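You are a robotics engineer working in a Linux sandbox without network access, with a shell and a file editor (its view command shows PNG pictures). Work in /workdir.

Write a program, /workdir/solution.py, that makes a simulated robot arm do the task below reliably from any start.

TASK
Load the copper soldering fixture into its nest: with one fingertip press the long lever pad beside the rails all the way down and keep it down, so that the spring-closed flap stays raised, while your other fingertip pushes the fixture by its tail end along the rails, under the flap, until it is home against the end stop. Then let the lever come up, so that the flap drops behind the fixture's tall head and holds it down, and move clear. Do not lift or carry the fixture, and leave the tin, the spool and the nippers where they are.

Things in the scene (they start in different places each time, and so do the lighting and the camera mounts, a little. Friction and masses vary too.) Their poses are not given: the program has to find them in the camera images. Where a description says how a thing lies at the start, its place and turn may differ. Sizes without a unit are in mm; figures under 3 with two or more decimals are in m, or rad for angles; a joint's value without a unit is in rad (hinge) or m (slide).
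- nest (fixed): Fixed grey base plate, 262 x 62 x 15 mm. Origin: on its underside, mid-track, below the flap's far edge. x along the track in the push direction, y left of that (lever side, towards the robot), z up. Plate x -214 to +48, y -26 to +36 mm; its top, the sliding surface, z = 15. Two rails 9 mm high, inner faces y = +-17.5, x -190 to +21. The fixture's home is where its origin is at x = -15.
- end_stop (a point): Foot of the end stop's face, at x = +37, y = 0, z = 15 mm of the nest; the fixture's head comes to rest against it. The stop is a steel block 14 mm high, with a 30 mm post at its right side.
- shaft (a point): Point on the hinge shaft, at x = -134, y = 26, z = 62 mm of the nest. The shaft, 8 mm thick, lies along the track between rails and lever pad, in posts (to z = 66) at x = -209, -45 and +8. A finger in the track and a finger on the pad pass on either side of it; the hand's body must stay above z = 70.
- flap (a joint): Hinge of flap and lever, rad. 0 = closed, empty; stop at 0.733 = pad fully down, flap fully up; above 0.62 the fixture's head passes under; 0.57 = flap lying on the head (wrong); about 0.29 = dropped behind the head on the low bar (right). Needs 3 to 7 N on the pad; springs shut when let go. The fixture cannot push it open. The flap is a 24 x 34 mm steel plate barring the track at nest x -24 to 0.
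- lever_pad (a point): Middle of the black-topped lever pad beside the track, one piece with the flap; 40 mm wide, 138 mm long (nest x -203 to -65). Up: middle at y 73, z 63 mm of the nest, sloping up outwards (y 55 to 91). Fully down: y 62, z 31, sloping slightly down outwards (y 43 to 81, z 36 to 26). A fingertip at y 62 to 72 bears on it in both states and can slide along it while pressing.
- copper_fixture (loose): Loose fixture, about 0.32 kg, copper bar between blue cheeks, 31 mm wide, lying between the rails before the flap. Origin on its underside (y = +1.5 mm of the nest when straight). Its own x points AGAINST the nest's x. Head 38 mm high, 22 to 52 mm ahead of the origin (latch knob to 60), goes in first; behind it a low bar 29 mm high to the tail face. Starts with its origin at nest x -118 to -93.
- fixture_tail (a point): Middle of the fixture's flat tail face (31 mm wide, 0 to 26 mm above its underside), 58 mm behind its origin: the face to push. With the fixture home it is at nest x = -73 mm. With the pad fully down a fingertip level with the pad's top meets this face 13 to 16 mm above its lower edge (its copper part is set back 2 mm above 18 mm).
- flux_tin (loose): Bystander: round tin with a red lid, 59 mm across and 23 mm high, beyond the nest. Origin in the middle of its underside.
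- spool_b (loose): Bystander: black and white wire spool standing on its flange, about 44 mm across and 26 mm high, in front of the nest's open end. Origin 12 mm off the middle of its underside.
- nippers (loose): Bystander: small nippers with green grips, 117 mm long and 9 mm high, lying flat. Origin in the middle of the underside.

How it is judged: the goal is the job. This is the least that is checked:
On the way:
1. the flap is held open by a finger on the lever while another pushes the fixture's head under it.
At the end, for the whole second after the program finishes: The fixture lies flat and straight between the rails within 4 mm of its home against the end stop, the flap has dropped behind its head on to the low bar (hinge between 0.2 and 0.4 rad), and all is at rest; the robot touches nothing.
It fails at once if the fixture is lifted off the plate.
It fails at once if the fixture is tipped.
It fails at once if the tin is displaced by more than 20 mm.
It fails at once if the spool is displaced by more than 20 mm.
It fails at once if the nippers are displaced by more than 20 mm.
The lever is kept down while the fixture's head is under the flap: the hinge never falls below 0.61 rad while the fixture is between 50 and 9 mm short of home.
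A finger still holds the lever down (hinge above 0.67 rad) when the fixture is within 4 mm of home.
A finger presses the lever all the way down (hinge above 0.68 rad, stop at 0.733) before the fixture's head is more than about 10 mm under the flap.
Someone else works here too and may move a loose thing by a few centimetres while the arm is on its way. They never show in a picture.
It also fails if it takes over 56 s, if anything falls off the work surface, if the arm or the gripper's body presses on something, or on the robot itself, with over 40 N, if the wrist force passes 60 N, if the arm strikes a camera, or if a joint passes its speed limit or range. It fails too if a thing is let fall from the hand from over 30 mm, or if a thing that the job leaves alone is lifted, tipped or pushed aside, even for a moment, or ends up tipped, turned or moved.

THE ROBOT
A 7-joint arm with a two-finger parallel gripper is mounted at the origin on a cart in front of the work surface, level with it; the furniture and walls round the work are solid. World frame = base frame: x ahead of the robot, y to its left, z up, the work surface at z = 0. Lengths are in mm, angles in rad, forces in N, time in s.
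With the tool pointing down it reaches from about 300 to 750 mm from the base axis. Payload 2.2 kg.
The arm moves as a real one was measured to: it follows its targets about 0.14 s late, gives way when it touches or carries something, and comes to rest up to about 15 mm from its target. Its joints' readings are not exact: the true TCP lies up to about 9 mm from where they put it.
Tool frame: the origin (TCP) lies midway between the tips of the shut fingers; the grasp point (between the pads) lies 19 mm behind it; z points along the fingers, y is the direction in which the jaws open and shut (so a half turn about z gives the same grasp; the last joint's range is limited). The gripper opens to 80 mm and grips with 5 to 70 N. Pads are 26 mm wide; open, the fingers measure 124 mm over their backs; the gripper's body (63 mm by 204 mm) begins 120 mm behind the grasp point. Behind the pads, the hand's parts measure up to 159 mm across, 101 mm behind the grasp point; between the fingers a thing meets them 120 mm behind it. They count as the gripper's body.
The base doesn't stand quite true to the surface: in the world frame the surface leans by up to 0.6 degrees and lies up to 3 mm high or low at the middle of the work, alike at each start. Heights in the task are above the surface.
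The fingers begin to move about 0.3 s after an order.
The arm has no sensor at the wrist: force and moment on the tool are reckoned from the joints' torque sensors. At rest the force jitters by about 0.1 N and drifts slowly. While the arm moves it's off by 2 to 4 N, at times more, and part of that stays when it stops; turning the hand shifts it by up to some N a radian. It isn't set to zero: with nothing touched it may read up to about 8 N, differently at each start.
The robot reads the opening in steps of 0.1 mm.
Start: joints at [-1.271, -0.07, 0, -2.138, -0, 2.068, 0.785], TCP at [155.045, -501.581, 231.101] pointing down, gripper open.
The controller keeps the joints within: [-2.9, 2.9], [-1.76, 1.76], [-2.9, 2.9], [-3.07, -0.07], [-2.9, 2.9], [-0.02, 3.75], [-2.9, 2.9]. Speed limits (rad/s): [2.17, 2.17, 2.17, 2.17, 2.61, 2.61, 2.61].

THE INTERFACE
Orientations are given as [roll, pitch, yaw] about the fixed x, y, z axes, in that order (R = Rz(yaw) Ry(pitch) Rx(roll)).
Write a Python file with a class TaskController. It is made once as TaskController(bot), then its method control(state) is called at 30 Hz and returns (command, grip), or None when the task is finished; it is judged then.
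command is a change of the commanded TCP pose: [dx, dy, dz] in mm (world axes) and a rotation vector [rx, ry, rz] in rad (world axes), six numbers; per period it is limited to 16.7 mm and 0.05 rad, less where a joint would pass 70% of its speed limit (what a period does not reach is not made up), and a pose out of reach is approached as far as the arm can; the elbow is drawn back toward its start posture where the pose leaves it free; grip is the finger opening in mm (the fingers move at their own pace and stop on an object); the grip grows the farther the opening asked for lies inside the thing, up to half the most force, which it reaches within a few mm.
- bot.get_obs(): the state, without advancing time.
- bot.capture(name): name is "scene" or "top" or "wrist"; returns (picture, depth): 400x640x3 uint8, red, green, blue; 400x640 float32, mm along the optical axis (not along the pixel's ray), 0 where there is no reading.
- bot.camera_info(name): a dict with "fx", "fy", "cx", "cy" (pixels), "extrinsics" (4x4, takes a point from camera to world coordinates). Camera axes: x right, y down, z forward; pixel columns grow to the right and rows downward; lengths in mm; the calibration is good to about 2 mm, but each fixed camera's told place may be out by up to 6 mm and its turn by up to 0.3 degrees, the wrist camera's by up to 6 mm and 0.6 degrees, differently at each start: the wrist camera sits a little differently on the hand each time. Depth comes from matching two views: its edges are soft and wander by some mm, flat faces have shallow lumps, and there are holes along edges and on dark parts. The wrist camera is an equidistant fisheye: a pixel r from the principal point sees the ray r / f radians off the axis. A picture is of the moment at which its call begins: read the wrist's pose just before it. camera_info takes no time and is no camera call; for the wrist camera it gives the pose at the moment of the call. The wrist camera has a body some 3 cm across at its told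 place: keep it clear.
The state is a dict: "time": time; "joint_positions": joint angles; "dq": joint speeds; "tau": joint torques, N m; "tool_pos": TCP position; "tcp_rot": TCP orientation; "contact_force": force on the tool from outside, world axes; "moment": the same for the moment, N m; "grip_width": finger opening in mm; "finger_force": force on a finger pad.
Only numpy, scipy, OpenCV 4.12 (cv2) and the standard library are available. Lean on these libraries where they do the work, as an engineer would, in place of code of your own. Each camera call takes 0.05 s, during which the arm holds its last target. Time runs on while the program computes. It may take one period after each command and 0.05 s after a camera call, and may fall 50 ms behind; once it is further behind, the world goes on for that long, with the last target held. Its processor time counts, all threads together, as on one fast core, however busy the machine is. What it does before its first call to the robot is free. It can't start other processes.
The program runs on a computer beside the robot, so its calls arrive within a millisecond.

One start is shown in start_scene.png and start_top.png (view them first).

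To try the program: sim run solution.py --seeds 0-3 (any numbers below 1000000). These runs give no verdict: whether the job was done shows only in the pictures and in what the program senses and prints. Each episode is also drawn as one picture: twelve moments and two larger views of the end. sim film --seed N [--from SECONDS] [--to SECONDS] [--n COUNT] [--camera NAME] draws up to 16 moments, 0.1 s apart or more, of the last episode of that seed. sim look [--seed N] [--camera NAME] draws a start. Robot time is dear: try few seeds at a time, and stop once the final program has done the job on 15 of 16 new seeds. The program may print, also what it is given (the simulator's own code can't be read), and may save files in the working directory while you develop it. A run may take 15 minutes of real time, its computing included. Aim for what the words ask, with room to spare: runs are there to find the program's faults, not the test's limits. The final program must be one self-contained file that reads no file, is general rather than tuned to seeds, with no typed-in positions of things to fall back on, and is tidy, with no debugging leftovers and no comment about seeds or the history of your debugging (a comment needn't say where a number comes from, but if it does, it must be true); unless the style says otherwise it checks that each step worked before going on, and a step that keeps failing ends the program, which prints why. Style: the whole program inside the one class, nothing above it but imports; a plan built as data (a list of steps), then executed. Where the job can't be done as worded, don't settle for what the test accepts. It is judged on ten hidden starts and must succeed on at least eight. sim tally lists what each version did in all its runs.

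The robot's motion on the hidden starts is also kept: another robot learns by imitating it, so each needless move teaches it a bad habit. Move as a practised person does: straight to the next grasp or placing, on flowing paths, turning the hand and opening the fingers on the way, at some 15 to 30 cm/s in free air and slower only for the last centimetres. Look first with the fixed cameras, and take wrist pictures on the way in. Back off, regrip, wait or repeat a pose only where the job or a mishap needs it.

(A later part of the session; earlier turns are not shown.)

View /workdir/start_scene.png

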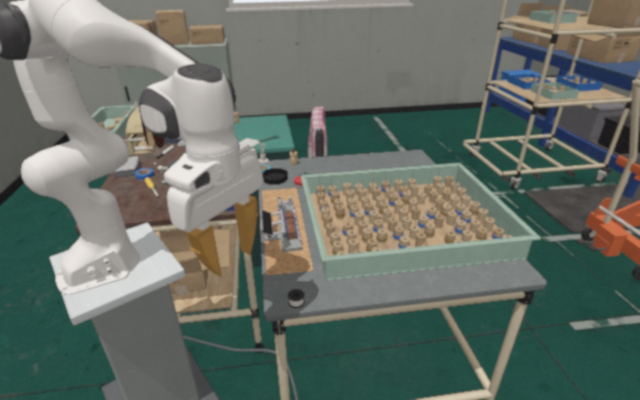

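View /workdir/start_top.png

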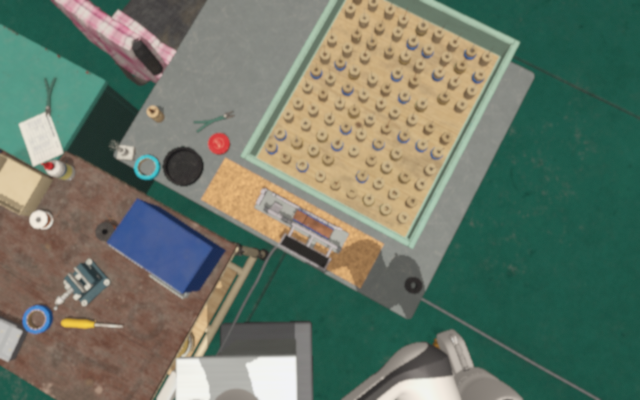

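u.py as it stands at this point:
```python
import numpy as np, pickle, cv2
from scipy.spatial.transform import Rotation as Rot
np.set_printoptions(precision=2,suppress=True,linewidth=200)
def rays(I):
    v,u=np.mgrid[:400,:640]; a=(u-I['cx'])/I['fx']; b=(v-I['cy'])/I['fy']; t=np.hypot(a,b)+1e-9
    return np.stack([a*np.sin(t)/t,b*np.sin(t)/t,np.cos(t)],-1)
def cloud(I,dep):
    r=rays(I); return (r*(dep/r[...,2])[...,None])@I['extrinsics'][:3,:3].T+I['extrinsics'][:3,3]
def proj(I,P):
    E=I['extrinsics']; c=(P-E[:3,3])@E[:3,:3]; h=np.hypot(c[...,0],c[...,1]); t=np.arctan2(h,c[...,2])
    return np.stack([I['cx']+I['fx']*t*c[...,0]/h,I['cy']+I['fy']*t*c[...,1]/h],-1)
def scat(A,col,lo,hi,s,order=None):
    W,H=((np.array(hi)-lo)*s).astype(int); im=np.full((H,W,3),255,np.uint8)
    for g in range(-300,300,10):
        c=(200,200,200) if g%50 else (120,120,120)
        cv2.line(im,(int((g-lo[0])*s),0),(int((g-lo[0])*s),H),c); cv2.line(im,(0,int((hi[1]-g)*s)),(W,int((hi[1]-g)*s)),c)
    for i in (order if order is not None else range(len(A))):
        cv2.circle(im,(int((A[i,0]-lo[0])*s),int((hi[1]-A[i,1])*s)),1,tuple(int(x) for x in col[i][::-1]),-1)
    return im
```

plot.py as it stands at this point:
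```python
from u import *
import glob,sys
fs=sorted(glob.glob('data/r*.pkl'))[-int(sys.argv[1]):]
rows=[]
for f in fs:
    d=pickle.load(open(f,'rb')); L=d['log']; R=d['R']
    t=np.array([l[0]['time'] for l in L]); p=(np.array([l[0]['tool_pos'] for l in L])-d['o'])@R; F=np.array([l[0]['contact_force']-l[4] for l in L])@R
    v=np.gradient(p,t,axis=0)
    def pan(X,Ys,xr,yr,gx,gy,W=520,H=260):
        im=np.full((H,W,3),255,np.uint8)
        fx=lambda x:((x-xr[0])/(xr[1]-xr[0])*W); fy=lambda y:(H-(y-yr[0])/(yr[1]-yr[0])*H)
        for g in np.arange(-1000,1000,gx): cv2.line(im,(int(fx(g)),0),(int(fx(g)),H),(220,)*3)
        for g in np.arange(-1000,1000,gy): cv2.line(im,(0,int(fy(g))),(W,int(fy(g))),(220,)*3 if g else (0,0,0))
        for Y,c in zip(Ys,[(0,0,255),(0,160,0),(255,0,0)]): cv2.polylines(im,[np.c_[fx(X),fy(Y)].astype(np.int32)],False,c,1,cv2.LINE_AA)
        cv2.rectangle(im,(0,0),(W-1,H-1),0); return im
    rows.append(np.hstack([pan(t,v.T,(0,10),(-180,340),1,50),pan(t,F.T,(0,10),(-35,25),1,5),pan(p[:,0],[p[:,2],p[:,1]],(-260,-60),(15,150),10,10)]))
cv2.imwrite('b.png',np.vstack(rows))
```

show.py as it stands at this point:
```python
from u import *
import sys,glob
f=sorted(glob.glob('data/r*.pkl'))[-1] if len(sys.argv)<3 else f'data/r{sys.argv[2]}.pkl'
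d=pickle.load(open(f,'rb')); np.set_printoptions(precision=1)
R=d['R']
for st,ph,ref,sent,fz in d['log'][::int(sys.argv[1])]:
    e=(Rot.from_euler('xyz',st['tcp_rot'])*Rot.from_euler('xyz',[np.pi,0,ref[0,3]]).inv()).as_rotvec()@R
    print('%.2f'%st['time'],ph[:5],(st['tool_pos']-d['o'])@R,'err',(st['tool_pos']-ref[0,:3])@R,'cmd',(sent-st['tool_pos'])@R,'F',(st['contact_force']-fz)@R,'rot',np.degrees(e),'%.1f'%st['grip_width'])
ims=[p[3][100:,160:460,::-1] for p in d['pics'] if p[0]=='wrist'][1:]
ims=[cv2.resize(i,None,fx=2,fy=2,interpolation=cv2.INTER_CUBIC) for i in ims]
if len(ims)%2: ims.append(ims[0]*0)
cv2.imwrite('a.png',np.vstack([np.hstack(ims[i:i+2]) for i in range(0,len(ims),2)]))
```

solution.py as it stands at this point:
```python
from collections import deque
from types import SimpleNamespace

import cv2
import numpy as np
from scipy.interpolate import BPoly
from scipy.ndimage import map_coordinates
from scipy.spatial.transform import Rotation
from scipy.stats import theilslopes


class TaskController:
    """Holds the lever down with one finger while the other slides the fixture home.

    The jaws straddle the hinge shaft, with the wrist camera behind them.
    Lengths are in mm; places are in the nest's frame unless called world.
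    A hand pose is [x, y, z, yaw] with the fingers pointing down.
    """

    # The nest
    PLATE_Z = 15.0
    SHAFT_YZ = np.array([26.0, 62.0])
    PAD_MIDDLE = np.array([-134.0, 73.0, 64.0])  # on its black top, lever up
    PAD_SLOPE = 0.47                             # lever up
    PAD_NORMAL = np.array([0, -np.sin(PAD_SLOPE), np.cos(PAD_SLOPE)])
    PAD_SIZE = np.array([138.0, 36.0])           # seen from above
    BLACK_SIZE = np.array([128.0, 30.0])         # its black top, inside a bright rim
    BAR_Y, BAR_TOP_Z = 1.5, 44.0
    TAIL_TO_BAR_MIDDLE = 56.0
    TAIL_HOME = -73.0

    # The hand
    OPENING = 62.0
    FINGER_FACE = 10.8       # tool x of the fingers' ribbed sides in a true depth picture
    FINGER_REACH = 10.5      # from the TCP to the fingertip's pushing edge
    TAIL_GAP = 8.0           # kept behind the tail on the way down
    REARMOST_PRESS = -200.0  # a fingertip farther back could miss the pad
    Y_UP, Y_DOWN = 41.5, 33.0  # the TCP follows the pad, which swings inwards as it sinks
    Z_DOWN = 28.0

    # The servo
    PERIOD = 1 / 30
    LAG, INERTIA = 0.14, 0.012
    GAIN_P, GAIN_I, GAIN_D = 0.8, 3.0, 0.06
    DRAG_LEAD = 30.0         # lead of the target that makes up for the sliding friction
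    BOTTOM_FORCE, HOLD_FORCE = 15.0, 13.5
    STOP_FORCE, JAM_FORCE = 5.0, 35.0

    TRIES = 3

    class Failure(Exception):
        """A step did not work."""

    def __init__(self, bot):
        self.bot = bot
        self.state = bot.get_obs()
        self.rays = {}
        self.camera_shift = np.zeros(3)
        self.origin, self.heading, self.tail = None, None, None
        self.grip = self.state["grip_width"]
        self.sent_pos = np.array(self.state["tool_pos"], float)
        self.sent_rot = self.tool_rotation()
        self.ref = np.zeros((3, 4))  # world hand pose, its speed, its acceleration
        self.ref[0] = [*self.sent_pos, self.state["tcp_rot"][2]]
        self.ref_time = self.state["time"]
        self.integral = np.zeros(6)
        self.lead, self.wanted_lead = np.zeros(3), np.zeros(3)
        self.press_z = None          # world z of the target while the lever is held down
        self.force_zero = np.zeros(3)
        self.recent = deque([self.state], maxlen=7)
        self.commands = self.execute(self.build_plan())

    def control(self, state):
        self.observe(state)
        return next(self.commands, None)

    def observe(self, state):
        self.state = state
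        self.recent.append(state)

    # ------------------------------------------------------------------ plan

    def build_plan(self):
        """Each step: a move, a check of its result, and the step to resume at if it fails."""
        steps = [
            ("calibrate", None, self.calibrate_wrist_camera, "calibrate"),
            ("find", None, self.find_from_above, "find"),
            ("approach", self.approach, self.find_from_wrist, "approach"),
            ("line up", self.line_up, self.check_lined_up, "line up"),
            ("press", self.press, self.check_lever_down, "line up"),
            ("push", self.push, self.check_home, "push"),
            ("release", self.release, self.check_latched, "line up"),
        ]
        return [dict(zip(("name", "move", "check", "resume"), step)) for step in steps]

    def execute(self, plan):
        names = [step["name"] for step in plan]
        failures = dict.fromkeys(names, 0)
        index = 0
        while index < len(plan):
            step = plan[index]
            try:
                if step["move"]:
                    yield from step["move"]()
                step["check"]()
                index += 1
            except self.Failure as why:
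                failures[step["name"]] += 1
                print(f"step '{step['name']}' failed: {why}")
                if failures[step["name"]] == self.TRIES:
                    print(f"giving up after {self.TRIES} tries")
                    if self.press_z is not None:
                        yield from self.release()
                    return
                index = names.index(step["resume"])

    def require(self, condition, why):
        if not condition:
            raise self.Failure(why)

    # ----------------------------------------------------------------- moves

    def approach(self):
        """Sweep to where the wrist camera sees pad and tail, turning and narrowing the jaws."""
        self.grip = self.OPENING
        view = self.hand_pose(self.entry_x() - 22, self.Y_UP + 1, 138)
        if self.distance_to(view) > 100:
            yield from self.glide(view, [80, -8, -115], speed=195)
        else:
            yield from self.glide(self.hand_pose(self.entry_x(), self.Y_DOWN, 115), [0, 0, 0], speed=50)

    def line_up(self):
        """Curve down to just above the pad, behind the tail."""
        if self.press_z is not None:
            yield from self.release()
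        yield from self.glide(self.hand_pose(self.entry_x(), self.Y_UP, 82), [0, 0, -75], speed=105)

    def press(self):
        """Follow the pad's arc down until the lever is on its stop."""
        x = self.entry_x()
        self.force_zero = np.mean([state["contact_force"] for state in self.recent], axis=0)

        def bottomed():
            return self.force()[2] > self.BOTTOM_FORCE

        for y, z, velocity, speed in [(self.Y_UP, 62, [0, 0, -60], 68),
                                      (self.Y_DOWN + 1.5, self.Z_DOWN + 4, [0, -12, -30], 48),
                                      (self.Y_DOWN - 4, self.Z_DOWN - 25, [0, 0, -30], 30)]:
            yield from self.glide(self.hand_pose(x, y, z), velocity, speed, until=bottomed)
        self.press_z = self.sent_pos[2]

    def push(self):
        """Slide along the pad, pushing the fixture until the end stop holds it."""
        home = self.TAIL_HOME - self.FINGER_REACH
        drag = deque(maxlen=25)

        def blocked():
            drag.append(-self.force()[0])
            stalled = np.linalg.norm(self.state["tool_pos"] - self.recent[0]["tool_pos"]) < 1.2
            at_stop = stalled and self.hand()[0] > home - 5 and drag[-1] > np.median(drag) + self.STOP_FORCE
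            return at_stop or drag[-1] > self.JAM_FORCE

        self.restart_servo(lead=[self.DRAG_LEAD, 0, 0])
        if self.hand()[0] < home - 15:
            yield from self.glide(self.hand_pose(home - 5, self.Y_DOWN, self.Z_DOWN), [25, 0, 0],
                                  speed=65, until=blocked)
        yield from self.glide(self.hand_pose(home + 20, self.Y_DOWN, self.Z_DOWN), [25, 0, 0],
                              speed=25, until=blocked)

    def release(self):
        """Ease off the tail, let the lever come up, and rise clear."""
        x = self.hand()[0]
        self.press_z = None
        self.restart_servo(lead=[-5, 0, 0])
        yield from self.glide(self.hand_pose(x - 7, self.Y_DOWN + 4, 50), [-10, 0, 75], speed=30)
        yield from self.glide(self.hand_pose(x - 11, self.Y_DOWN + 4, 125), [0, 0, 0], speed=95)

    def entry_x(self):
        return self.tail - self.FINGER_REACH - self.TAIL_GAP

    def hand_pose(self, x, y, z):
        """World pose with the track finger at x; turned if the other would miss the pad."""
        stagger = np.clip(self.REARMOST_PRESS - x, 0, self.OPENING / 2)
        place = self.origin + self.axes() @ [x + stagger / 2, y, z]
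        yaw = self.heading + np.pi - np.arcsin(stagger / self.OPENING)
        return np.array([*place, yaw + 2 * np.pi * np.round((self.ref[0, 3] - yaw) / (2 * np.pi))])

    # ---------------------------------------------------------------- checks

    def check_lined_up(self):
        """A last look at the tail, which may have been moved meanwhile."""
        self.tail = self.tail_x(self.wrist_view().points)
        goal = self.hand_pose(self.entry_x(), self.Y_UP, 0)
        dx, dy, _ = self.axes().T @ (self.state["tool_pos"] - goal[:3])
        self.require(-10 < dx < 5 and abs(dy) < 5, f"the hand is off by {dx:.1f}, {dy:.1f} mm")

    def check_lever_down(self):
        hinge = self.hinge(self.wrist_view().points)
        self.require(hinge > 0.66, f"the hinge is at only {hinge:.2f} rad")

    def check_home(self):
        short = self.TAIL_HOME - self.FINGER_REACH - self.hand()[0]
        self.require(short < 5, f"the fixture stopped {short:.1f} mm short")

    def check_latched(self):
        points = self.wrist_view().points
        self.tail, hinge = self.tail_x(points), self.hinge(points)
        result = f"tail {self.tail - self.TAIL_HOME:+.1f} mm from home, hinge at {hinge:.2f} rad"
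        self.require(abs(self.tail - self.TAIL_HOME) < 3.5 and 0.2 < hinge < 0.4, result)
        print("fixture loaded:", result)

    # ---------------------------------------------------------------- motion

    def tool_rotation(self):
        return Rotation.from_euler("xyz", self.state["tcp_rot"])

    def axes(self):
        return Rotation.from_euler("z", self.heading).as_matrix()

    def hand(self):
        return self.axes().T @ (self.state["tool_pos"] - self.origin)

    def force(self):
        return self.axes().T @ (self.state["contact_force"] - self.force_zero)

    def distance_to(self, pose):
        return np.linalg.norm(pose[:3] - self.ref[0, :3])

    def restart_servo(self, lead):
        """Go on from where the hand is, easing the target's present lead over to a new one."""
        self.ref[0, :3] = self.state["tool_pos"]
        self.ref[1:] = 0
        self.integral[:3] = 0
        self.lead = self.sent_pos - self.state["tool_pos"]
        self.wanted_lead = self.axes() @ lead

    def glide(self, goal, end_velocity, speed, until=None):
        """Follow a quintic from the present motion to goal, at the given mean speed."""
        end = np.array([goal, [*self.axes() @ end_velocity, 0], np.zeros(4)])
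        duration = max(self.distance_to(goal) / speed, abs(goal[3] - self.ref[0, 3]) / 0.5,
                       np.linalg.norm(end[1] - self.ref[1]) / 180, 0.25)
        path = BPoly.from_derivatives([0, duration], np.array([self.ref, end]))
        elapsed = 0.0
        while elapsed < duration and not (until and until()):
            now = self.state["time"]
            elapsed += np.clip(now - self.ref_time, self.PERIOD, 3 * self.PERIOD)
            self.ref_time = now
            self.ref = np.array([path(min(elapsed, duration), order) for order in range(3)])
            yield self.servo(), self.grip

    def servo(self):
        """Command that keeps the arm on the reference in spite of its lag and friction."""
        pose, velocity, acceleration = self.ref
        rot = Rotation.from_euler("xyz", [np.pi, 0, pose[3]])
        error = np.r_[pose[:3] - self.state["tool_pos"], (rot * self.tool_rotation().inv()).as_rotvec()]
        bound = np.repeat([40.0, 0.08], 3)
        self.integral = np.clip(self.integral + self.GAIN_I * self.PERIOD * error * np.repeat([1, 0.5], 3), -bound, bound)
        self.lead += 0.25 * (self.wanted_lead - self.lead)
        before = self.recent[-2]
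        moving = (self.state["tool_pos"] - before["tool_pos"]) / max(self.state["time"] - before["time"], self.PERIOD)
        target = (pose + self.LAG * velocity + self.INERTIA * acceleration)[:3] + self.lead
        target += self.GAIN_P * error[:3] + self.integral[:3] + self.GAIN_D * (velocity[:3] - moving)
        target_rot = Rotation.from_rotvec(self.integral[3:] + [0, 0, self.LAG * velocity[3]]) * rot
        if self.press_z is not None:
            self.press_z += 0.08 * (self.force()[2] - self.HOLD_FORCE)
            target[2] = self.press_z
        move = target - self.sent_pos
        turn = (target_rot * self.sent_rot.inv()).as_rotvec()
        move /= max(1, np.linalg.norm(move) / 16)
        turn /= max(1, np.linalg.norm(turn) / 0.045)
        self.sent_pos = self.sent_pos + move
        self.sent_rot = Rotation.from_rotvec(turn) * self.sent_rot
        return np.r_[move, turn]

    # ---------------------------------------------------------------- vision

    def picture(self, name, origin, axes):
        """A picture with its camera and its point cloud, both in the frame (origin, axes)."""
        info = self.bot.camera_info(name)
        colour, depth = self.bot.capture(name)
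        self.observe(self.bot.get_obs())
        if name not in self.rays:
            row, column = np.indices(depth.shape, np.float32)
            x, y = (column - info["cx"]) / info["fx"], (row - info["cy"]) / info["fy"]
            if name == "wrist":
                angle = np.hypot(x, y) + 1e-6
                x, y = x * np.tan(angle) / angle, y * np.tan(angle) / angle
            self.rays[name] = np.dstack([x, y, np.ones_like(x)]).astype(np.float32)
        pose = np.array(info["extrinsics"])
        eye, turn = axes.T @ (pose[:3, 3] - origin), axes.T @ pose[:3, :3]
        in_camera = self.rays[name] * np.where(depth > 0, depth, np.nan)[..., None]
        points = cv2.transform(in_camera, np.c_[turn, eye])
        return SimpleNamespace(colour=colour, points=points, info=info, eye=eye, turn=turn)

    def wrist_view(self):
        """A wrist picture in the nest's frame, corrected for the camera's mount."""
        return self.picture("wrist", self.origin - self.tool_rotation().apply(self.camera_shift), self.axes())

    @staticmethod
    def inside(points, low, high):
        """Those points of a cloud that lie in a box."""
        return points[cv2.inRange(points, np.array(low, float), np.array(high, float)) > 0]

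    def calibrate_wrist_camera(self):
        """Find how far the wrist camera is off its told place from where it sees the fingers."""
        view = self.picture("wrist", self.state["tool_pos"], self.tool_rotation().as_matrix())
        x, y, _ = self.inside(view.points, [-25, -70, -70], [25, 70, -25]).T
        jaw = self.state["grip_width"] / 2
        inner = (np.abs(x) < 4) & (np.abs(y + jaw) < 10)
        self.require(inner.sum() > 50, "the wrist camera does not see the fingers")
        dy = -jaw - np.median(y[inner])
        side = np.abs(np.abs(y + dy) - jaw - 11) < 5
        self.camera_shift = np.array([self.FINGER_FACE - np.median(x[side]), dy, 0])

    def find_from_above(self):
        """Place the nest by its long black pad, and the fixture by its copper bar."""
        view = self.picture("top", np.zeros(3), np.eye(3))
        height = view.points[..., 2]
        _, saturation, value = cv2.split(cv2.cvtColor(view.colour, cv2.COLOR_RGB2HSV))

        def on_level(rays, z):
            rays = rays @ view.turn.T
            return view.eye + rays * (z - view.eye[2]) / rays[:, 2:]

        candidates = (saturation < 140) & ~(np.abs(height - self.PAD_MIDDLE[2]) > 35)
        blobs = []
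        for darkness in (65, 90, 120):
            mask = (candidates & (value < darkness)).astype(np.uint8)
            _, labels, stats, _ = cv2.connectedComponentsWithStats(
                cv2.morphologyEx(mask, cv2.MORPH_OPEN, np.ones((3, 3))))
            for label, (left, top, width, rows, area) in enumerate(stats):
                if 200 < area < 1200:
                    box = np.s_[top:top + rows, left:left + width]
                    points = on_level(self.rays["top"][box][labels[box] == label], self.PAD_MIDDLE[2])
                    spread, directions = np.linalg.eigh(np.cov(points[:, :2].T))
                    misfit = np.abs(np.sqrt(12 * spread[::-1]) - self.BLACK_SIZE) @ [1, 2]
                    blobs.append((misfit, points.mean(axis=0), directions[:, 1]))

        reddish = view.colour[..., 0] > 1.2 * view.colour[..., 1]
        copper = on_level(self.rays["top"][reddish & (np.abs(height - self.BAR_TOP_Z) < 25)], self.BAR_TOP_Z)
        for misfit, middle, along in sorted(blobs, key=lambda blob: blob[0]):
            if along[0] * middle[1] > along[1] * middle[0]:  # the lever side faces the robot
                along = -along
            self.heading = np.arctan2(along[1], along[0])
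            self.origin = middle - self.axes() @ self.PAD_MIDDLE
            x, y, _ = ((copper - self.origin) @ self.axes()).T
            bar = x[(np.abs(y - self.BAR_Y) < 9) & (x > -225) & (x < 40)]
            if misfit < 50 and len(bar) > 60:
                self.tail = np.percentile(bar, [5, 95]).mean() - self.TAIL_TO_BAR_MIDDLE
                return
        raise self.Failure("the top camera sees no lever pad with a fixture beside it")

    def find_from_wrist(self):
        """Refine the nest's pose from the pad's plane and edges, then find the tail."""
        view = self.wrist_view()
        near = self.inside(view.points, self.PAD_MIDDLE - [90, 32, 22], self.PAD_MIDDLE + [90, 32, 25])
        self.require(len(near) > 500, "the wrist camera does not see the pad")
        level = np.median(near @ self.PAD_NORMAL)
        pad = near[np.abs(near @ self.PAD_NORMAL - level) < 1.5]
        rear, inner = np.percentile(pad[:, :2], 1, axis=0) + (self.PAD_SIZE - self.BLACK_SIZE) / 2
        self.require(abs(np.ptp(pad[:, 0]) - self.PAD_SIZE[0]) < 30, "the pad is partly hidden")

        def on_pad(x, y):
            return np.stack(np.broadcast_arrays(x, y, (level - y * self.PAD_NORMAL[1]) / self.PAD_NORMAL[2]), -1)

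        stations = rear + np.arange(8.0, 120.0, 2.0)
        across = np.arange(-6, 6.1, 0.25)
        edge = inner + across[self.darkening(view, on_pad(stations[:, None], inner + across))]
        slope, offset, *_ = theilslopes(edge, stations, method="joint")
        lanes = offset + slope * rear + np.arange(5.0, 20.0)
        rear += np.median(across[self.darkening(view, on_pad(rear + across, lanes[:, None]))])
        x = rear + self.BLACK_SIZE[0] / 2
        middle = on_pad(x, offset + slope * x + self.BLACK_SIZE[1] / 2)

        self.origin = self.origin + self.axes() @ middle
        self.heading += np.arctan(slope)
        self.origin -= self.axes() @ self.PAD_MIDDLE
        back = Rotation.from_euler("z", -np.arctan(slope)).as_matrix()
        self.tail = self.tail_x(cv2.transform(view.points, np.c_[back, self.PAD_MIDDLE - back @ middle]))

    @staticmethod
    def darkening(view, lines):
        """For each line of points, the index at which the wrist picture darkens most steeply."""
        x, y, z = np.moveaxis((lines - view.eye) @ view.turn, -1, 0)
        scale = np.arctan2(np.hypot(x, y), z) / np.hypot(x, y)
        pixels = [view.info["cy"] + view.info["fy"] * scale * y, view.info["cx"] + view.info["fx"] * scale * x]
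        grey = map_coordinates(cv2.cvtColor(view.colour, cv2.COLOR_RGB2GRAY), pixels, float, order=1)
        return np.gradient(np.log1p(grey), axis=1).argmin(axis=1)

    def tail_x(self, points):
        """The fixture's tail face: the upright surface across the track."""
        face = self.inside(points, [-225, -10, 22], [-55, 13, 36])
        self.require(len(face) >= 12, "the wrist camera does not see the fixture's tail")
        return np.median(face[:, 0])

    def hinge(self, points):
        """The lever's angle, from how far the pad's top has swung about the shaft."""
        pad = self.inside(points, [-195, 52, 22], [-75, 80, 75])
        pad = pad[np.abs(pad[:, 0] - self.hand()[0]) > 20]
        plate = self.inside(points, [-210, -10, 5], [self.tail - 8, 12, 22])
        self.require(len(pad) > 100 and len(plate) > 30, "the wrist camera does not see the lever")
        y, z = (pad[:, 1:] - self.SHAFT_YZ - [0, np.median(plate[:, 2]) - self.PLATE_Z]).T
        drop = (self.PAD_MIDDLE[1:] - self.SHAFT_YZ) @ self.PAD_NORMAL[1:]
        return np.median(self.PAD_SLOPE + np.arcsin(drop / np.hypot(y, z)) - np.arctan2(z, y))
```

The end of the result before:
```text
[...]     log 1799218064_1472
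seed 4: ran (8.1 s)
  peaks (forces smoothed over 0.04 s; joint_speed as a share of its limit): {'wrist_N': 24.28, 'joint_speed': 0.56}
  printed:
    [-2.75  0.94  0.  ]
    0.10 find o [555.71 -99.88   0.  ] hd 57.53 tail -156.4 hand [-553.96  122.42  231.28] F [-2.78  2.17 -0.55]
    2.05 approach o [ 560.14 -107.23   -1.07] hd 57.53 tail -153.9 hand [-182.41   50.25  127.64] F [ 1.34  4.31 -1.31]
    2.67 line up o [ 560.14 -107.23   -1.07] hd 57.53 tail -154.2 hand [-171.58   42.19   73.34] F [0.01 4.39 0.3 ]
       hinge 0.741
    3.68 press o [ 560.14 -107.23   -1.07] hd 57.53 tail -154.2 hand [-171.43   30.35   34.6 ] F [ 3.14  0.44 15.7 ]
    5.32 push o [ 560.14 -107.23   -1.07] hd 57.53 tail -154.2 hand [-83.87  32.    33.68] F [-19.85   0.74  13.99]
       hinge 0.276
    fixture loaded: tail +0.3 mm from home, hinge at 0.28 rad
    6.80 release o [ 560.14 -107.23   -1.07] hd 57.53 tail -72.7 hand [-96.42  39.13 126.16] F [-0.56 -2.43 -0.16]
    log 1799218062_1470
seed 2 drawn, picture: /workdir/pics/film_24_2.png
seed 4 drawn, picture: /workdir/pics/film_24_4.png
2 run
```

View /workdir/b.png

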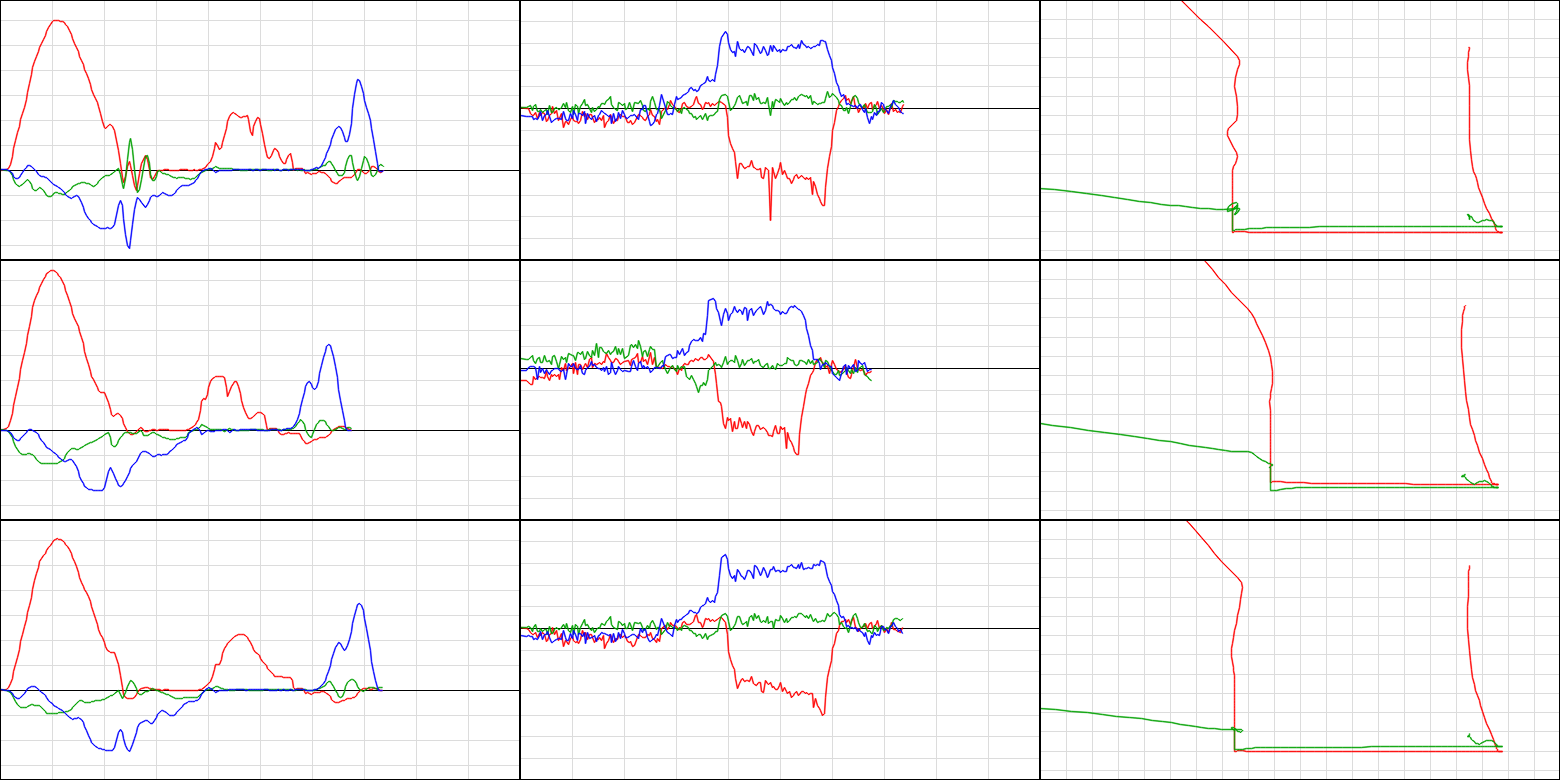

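```bash
cd /workdir; cat > sp.py <<'E'
from u import *
import glob,sys
for f in sorted(glob.glob('data/r*.pkl'))[-int(sys.argv[1]):]:
    d=pickle.load(open(f,'rb')); L=[l for l in d['log'] if l[1]=='push']; R=d['R']
    if not L: continue
    t=np.array([l[0]['time'] for l in L]); p=(np.array([l[0]['tool_pos'] for l in L])-d['o'])@R; F=np.array([l[0]['contact_force']-l[4] for l in L])@R
    v=np.diff(p[:,0])/np.diff(t); a=np.diff(v)
    print(f,'start %.1f'%p[0,0],'zrange %.1f'%np.ptp(p[:,2]),'minFz %.1f'%F[:,2].min(),[(round(p[i+1,0],1),int(v[i]),int(v[i+1]),F[i:i+3,0].round().tolist()) for i in np.flatnonzero(a<-17)])
E
python3 sp.py 9 | sed 's/np.float64//g'; sim film --seed 4 --from 3.6 --to 6.6 --n 16 --camera wrist
```

```text
data/r1799217690_1098.pkl start -180.8 zrange 3.3 minFz 8.9 [((-124.3), 151, 125, [-9.0, -10.0, -10.0]), ((-112.4), 111, 92, [-10.0, -10.0, -11.0])]
data/r1799217940_1332.pkl start -178.7 zrange 0.8 minFz 14.3 [((-132.6), 146, 126, [-18.0, -18.0, -16.0]), ((-128.4), 126, 106, [-18.0, -16.0, -19.0]), ((-124.9), 106, 88, [-16.0, -19.0, -27.0]), ((-121.9), 88, 44, [-19.0, -27.0, -18.0]), ((-91.1), 78, 54, [-19.0, -20.0, -18.0]), ((-89.3), 54, 27, [-20.0, -18.0, -18.0]), ((-88.3), 27, 2, [-18.0, -18.0, -17.0]), ((-82.3), 38, -12, [-20.0, -28.0, -20.0])]
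data/r1799218010_1404.pkl start -174.4 zrange 0.3 minFz 9.3 [((-122.2), 122, 90, [-16.0, -17.0, -12.0]), ((-100.3), 107, 88, [-12.0, -13.0, -10.0]), ((-97.4), 88, 68, [-13.0, -10.0, -11.0]), ((-95.1), 68, 48, [-10.0, -11.0, -13.0]), ((-82.6), 12, -4, [-14.0, -18.0, -15.0])]
data/r1799218014_1403.pkl start -186.0 zrange 0.6 minFz 12.1 [((-120.8), 95, 57, [-14.0, -26.0, -14.0]), ((-102.8), 99, 82, [-14.0, -13.0, -15.0]), ((-100.1), 82, 61, [-13.0, -15.0, -14.0]), ((-98.0), 61, 40, [-15.0, -14.0, -16.0]), ((-82.7), 34, -2, [-16.0, -20.0, -17.0])]
data/r1799218062_1470.pkl start -171.4 zrange 1.4 minFz 9.9 [((-123.8), 105, 63, [-12.0, -14.0, -12.0]), ((-84.2), 23, -4, [-14.0, -18.0, -15.0])]
data/r1799218064_1472.pkl start -185.2 zrange 0.6 minFz 10.7 []
picture: /workdir/pics/part_0_4.png
```

View /workdir/pics/part_0_4.png

```bash
cd /workdir; cat > v.py <<'E'
from u import *
d=pickle.load(open('data/e0.pkl','rb'))
a=d['pics'][5][2][0:130,270:390,::-1]; b=d['pics'][4][2][290:400,200:320,::-1]
import glob
d=pickle.load(open(sorted(glob.glob('data/r*.pkl'))[-2],'rb'))
c=d['pics'][-1][3][240:360,210:330,::-1]; e=d['pics'][-2][3][280:400,210:330,::-1]
ims=[cv2.resize(x,(720,720),interpolation=cv2.INTER_CUBIC) for x in (a,b,c,e)]
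cv2.imwrite('a.png',np.vstack([np.hstack(ims[:2]),np.hstack(ims[2:])]))
E
python3 v.py
```

View /workdir/a.png

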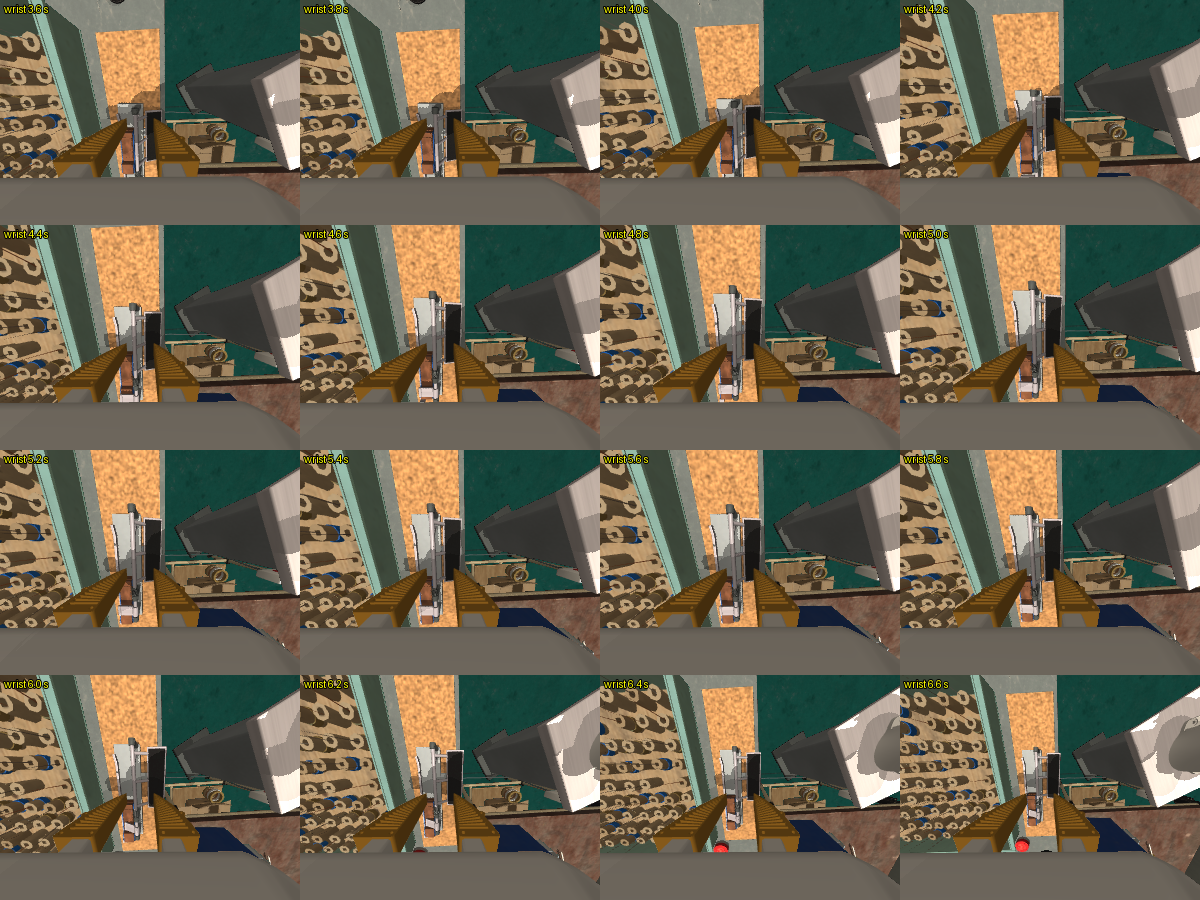

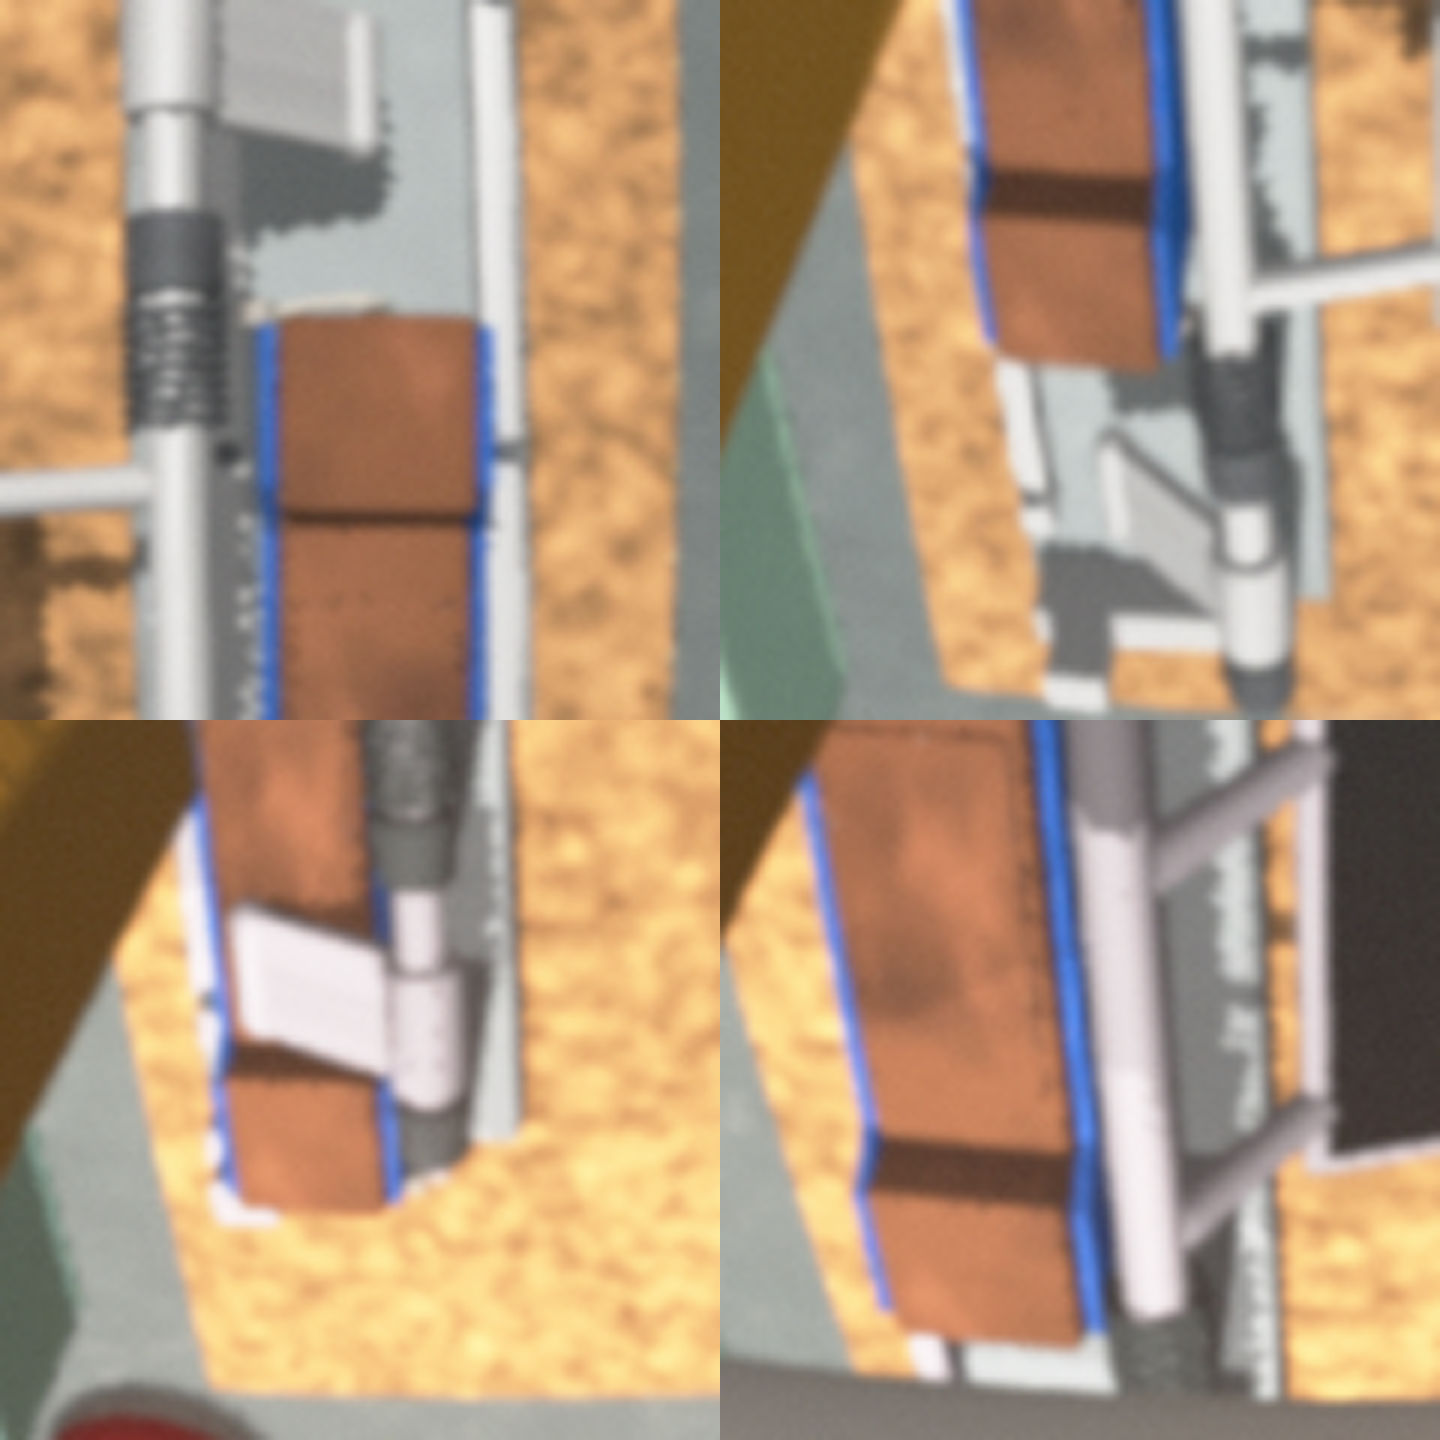

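```bash
cd /workdir; cat > ed.py <<'E'
s=open('solution.py').read()
def rep(a,b):
    global s
    assert a in s,a
    s=s.replace(a,b)
rep("OPENING = 62.0","OPENING = 59.0")
rep("    Y_UP, Y_DOWN = 41.5, 33.0  # the TCP follows the pad, which swings inwards as it sinks\n    Z_DOWN = 28.0\n",
"    Y_UP, Y_DOWN = 42.5, 34.0  # the TCP follows the pad, which swings inwards as it sinks\n    Y_PUSH = 38.0            # left of the tail's middle, to steer the latch knob off the posts\n    Z_DOWN = 30.0\n")
rep("home - 5, self.Y_DOWN,","home - 5, self.Y_PUSH,"); rep("home + 20, self.Y_DOWN,","home + 20, self.Y_PUSH,")
rep("x - 7, self.Y_DOWN + 4,","x - 7, self.Y_UP,"); rep("x - 11, self.Y_DOWN + 4,","x - 11, self.Y_UP,")
rep("lead=[self.DRAG_LEAD, 0, 0]","lead=[self.DRAG_LEAD, self.DRAG_LEAD / 4, 0]")
rep("self.entry_x() - 22, self.Y_UP + 1, 138","self.entry_x() - 26, self.Y_UP - 1, 140")
rep("self.Y_UP, 82), [0, 0, -75], speed=105","self.Y_UP, 85), [0, 0, -80], speed=110")
rep("(self.Y_UP, 62, [0, 0, -60], 68)","(self.Y_UP, 62, [0, 0, -60], 70)")
rep('''        return self.axes().T @ (self.state["contact_force"] - self.force_zero)''','''        latest = [state["contact_force"] for state in list(self.recent)[-3:]]
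        return self.axes().T @ (np.median(latest, axis=0) - self.force_zero)''')
rep("BOTTOM_FORCE, HOLD_FORCE = 15.0","BOTTOM_FORCE, HOLD_FORCE = 14.0")
open('solution.py','w').write(s)
E
python3 ed.py; bash mkdev.sh; sim run dev.py --seeds 1,3,5,6 ; python3 plot.py 4; python3 sp.py 4 | sed 's/np.float64//g'
```

View /workdir/b.png

```text
seed 1: ran (8.56 s, 0.06 s of it while the program computed)
  peaks (forces smoothed over 0.04 s; joint_speed as a share of its limit): {'wrist_N': 24.63, 'joint_speed': 0.6}
  printed:
    [1.16 4.95 0.  ]
    0.10 find o [ 558.2  -101.72    0.  ] hd 59.77 tail -161.9 hand [-548.42  147.05  231.28] F [-2.3  -0.85 -0.44]
    2.02 approach o [ 562.18 -113.5     3.38] hd 60.22 tail -161.7 hand [-184.24   51.99  125.74] F [-4.01  3.58 -0.29]
    2.53 line up o [ 562.18 -113.5     3.38] hd 60.22 tail -161.5 hand [-179.02   43.79   75.89] F [-4.8   3.26 -1.23]
       hinge 0.742
    3.78 press o [ 562.18 -113.5     3.38] hd 60.22 tail -161.5 hand [-178.7    30.78   30.01] F [ 3.13  3.03 14.56]
    5.58 push o [ 562.18 -113.5     3.38] hd 60.22 tail -161.5 hand [-82.71  36.02  29.17] F [-21.8   -4.34  13.74]
       hinge 0.280
    fixture loaded: tail +0.2 mm from home, hinge at 0.28 rad
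    7.20 release o [ 562.18 -113.5     3.38] hd 60.22 tail -72.8 hand [-94.7   42.74 126.68] F [-0.98 -1.52 -0.21]
    log 1799218165_1597
seed 3: ran (8.6 s)
  peaks (forces smoothed over 0.04 s; joint_speed as a share of its limit): {'wrist_N': 25.05, 'joint_speed': 0.58}
  printed:
    [-1.81  0.8   0.  ]
    0.10 find o [ 531.8  -159.05    0.  ] hd 57.31 tail -158.3 hand [-491.72  132.15  231.28] F [ 1.25 -0.19  1.98]
    1.95 approach o [ 531.31 -159.22    6.1 ] hd 57.31 tail -157.4 hand [-189.61   40.95  122.42] F [-0.42 -2.36 -0.31]
    2.47 line up o [ 531.31 -159.22    6.1 ] hd 57.31 tail -156.7 hand [-174.72   42.41   78.35] F [-0.49 -2.59  0.07]
       hinge 0.747
    3.82 press o [ 531.31 -159.22    6.1 ] hd 57.31 tail -156.7 hand [-173.91   31.32   26.75] F [ 2.25  5.69 15.02]
    5.58 push o [ 531.31 -159.22    6.1 ] hd 57.31 tail -156.7 hand [-82.15  36.85  25.82] F [-19.21  -3.29  13.35]
       hinge 0.281
    fixture loaded: tail +0.2 mm from home, hinge at 0.28 rad
    7.30 release o [ 531.31 -159.22    6.1 ] hd 57.31 tail -72.8 hand [-94.01  42.93 126.72] F [ 0.01 -1.16 -0.8 ]
    log 1799218166_1599
seed 5: ran (9.93 s, 0.05 s of it while the program computed)
  peaks (forces smoothed over 0.04 s; joint_speed as a share of its limit): {'wrist_N': 27.79, 'joint_speed': 0.51}
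  printed:
    [-6.03 -0.79  0.  ]
    0.10 find o [ 538.37 -158.41    0.  ] hd 56.26 tail -174.7 hand [-498.23  128.2   231.27] F [-1.1   0.09 -0.48]
    2.53 approach o [ 538.37 -158.41    0.  ] hd 56.26 tail -174.7 hand [-200.15   41.21  130.69] F [-0.08 -5.31  0.23]
    step 'approach' failed: the pad is partly hidden
    3.32 approach o [ 539.19 -164.01    1.26] hd 56.26 tail -175.1 hand [-187.42   38.79  112.58] F [-0.99 -3.56 -0.43]
    3.77 line up o [ 539.19 -164.01    1.26] hd 56.26 tail -175.0 hand [-192.91   41.84   77.76] F [-0.26 -4.01  0.  ]
       hinge 0.748
    4.98 press o [ 539.19 -164.01    1.26] hd 56.26 tail -175.0 hand [-193.58   30.62   31.93] F [ 1.    2.93 16.33]
    7.05 push o [ 539.19 -164.01    1.26] hd 56.26 tail -175.0 hand [-82.56  35.41  31.34] F [-22.89  -4.15  12.94]
       hinge 0.280
    fixture loaded: tail +0.0 mm from home, hinge at 0.28 rad
    8.63 release o [ 539.19 -164.01    1.26] hd 56.26 tail -73.0 hand [-94.06  42.36 126.69] F [ 2.11  0.09 -0.28]
    log 1799218170_1595
seed 6: ran (9.17 s)
  peaks (forces smoothed over 0.04 s; joint_speed as a share of its limit): {'wrist_N': 27.36, 'joint_speed': 0.53}
  printed:
    [-0.75 -0.42  0.  ]
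    0.10 find o [604.28 -33.02   0.  ] hd 58.61 tail -159.6 hand [-633.93  139.49  231.28] F [1.86 0.75 0.06]
    2.42 approach o [604.61 -36.47   6.86] hd 58.61 tail -159.1 hand [-189.97   44.64  122.58] F [-0.26 -2.38 -0.05]
    2.93 line up o [604.61 -36.47   6.86] hd 58.61 tail -157.9 hand [-175.6    39.95   77.14] F [ 0.72 -3.38  0.85]
       hinge 0.735
    4.28 press o [604.61 -36.47   6.86] hd 58.61 tail -157.9 hand [-174.68   29.72   27.01] F [ 2.49  2.17 16.33]
    6.15 push o [604.61 -36.47   6.86] hd 58.61 tail -157.9 hand [-82.31  37.05  25.65] F [-21.54  -1.11  14.3 ]
       hinge 0.275
    fixture loaded: tail +0.4 mm from home, hinge at 0.27 rad
    7.87 release o [604.61 -36.47   6.86] hd 58.61 tail -72.6 hand [-94.22  45.18 126.13] F [ 1.46  0.6  -0.39]
    log 1799218168_1600
seed 1 drawn, picture: /workdir/pics/film_28_1.png
seed 3 drawn, picture: /workdir/pics/film_28_3.png
seed 5 drawn, picture: /workdir/pics/film_28_5.png
seed 6 drawn, picture: /workdir/pics/film_28_6.png
4 run
data/r1799218165_1597.pkl start -178.7 zrange 1.0 minFz 7.7 [((-122.6), 117, 58, [-12.0, -13.0, -13.0]), ((-83.4), 29, 12, [-17.0, -17.0, -21.0])]
data/r1799218166_1599.pkl start -173.9 zrange 1.0 minFz 7.4 [((-121.5), 105, 72, [-17.0, -21.0, -14.0]), ((-93.2), 99, 77, [-11.0, -9.0, -11.0]), ((-90.6), 77, 52, [-9.0, -11.0, -12.0]), ((-88.9), 52, 28, [-11.0, -12.0, -13.0]), ((-87.9), 28, 10, [-12.0, -13.0, -14.0])]
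data/r1799218168_1600.pkl start -174.7 zrange 1.9 minFz 8.8 [((-123.5), 105, 81, [-16.0, -15.0, -25.0]), ((-120.8), 81, 41, [-15.0, -25.0, -14.0]), ((-97.3), 80, 63, [-15.0, -15.0, -14.0]), ((-95.2), 63, 44, [-15.0, -14.0, -15.0])]
data/r1799218170_1595.pkl start -193.6 zrange 0.6 minFz 8.7 [((-123.7), 125, 92, [-14.0, -12.0, -29.0]), ((-120.6), 92, 8, [-12.0, -29.0, -10.0]), ((-102.7), 130, 112, [-14.0, -15.0, -14.0]), ((-98.9), 112, 87, [-15.0, -14.0, -13.0]), ((-96.0), 87, 61, [-14.0, -13.0, -14.0]), ((-94.0), 61, 39, [-13.0, -14.0, -14.0]), ((-83.0), 17, -1, [-17.0, -20.0, -18.0])]
```

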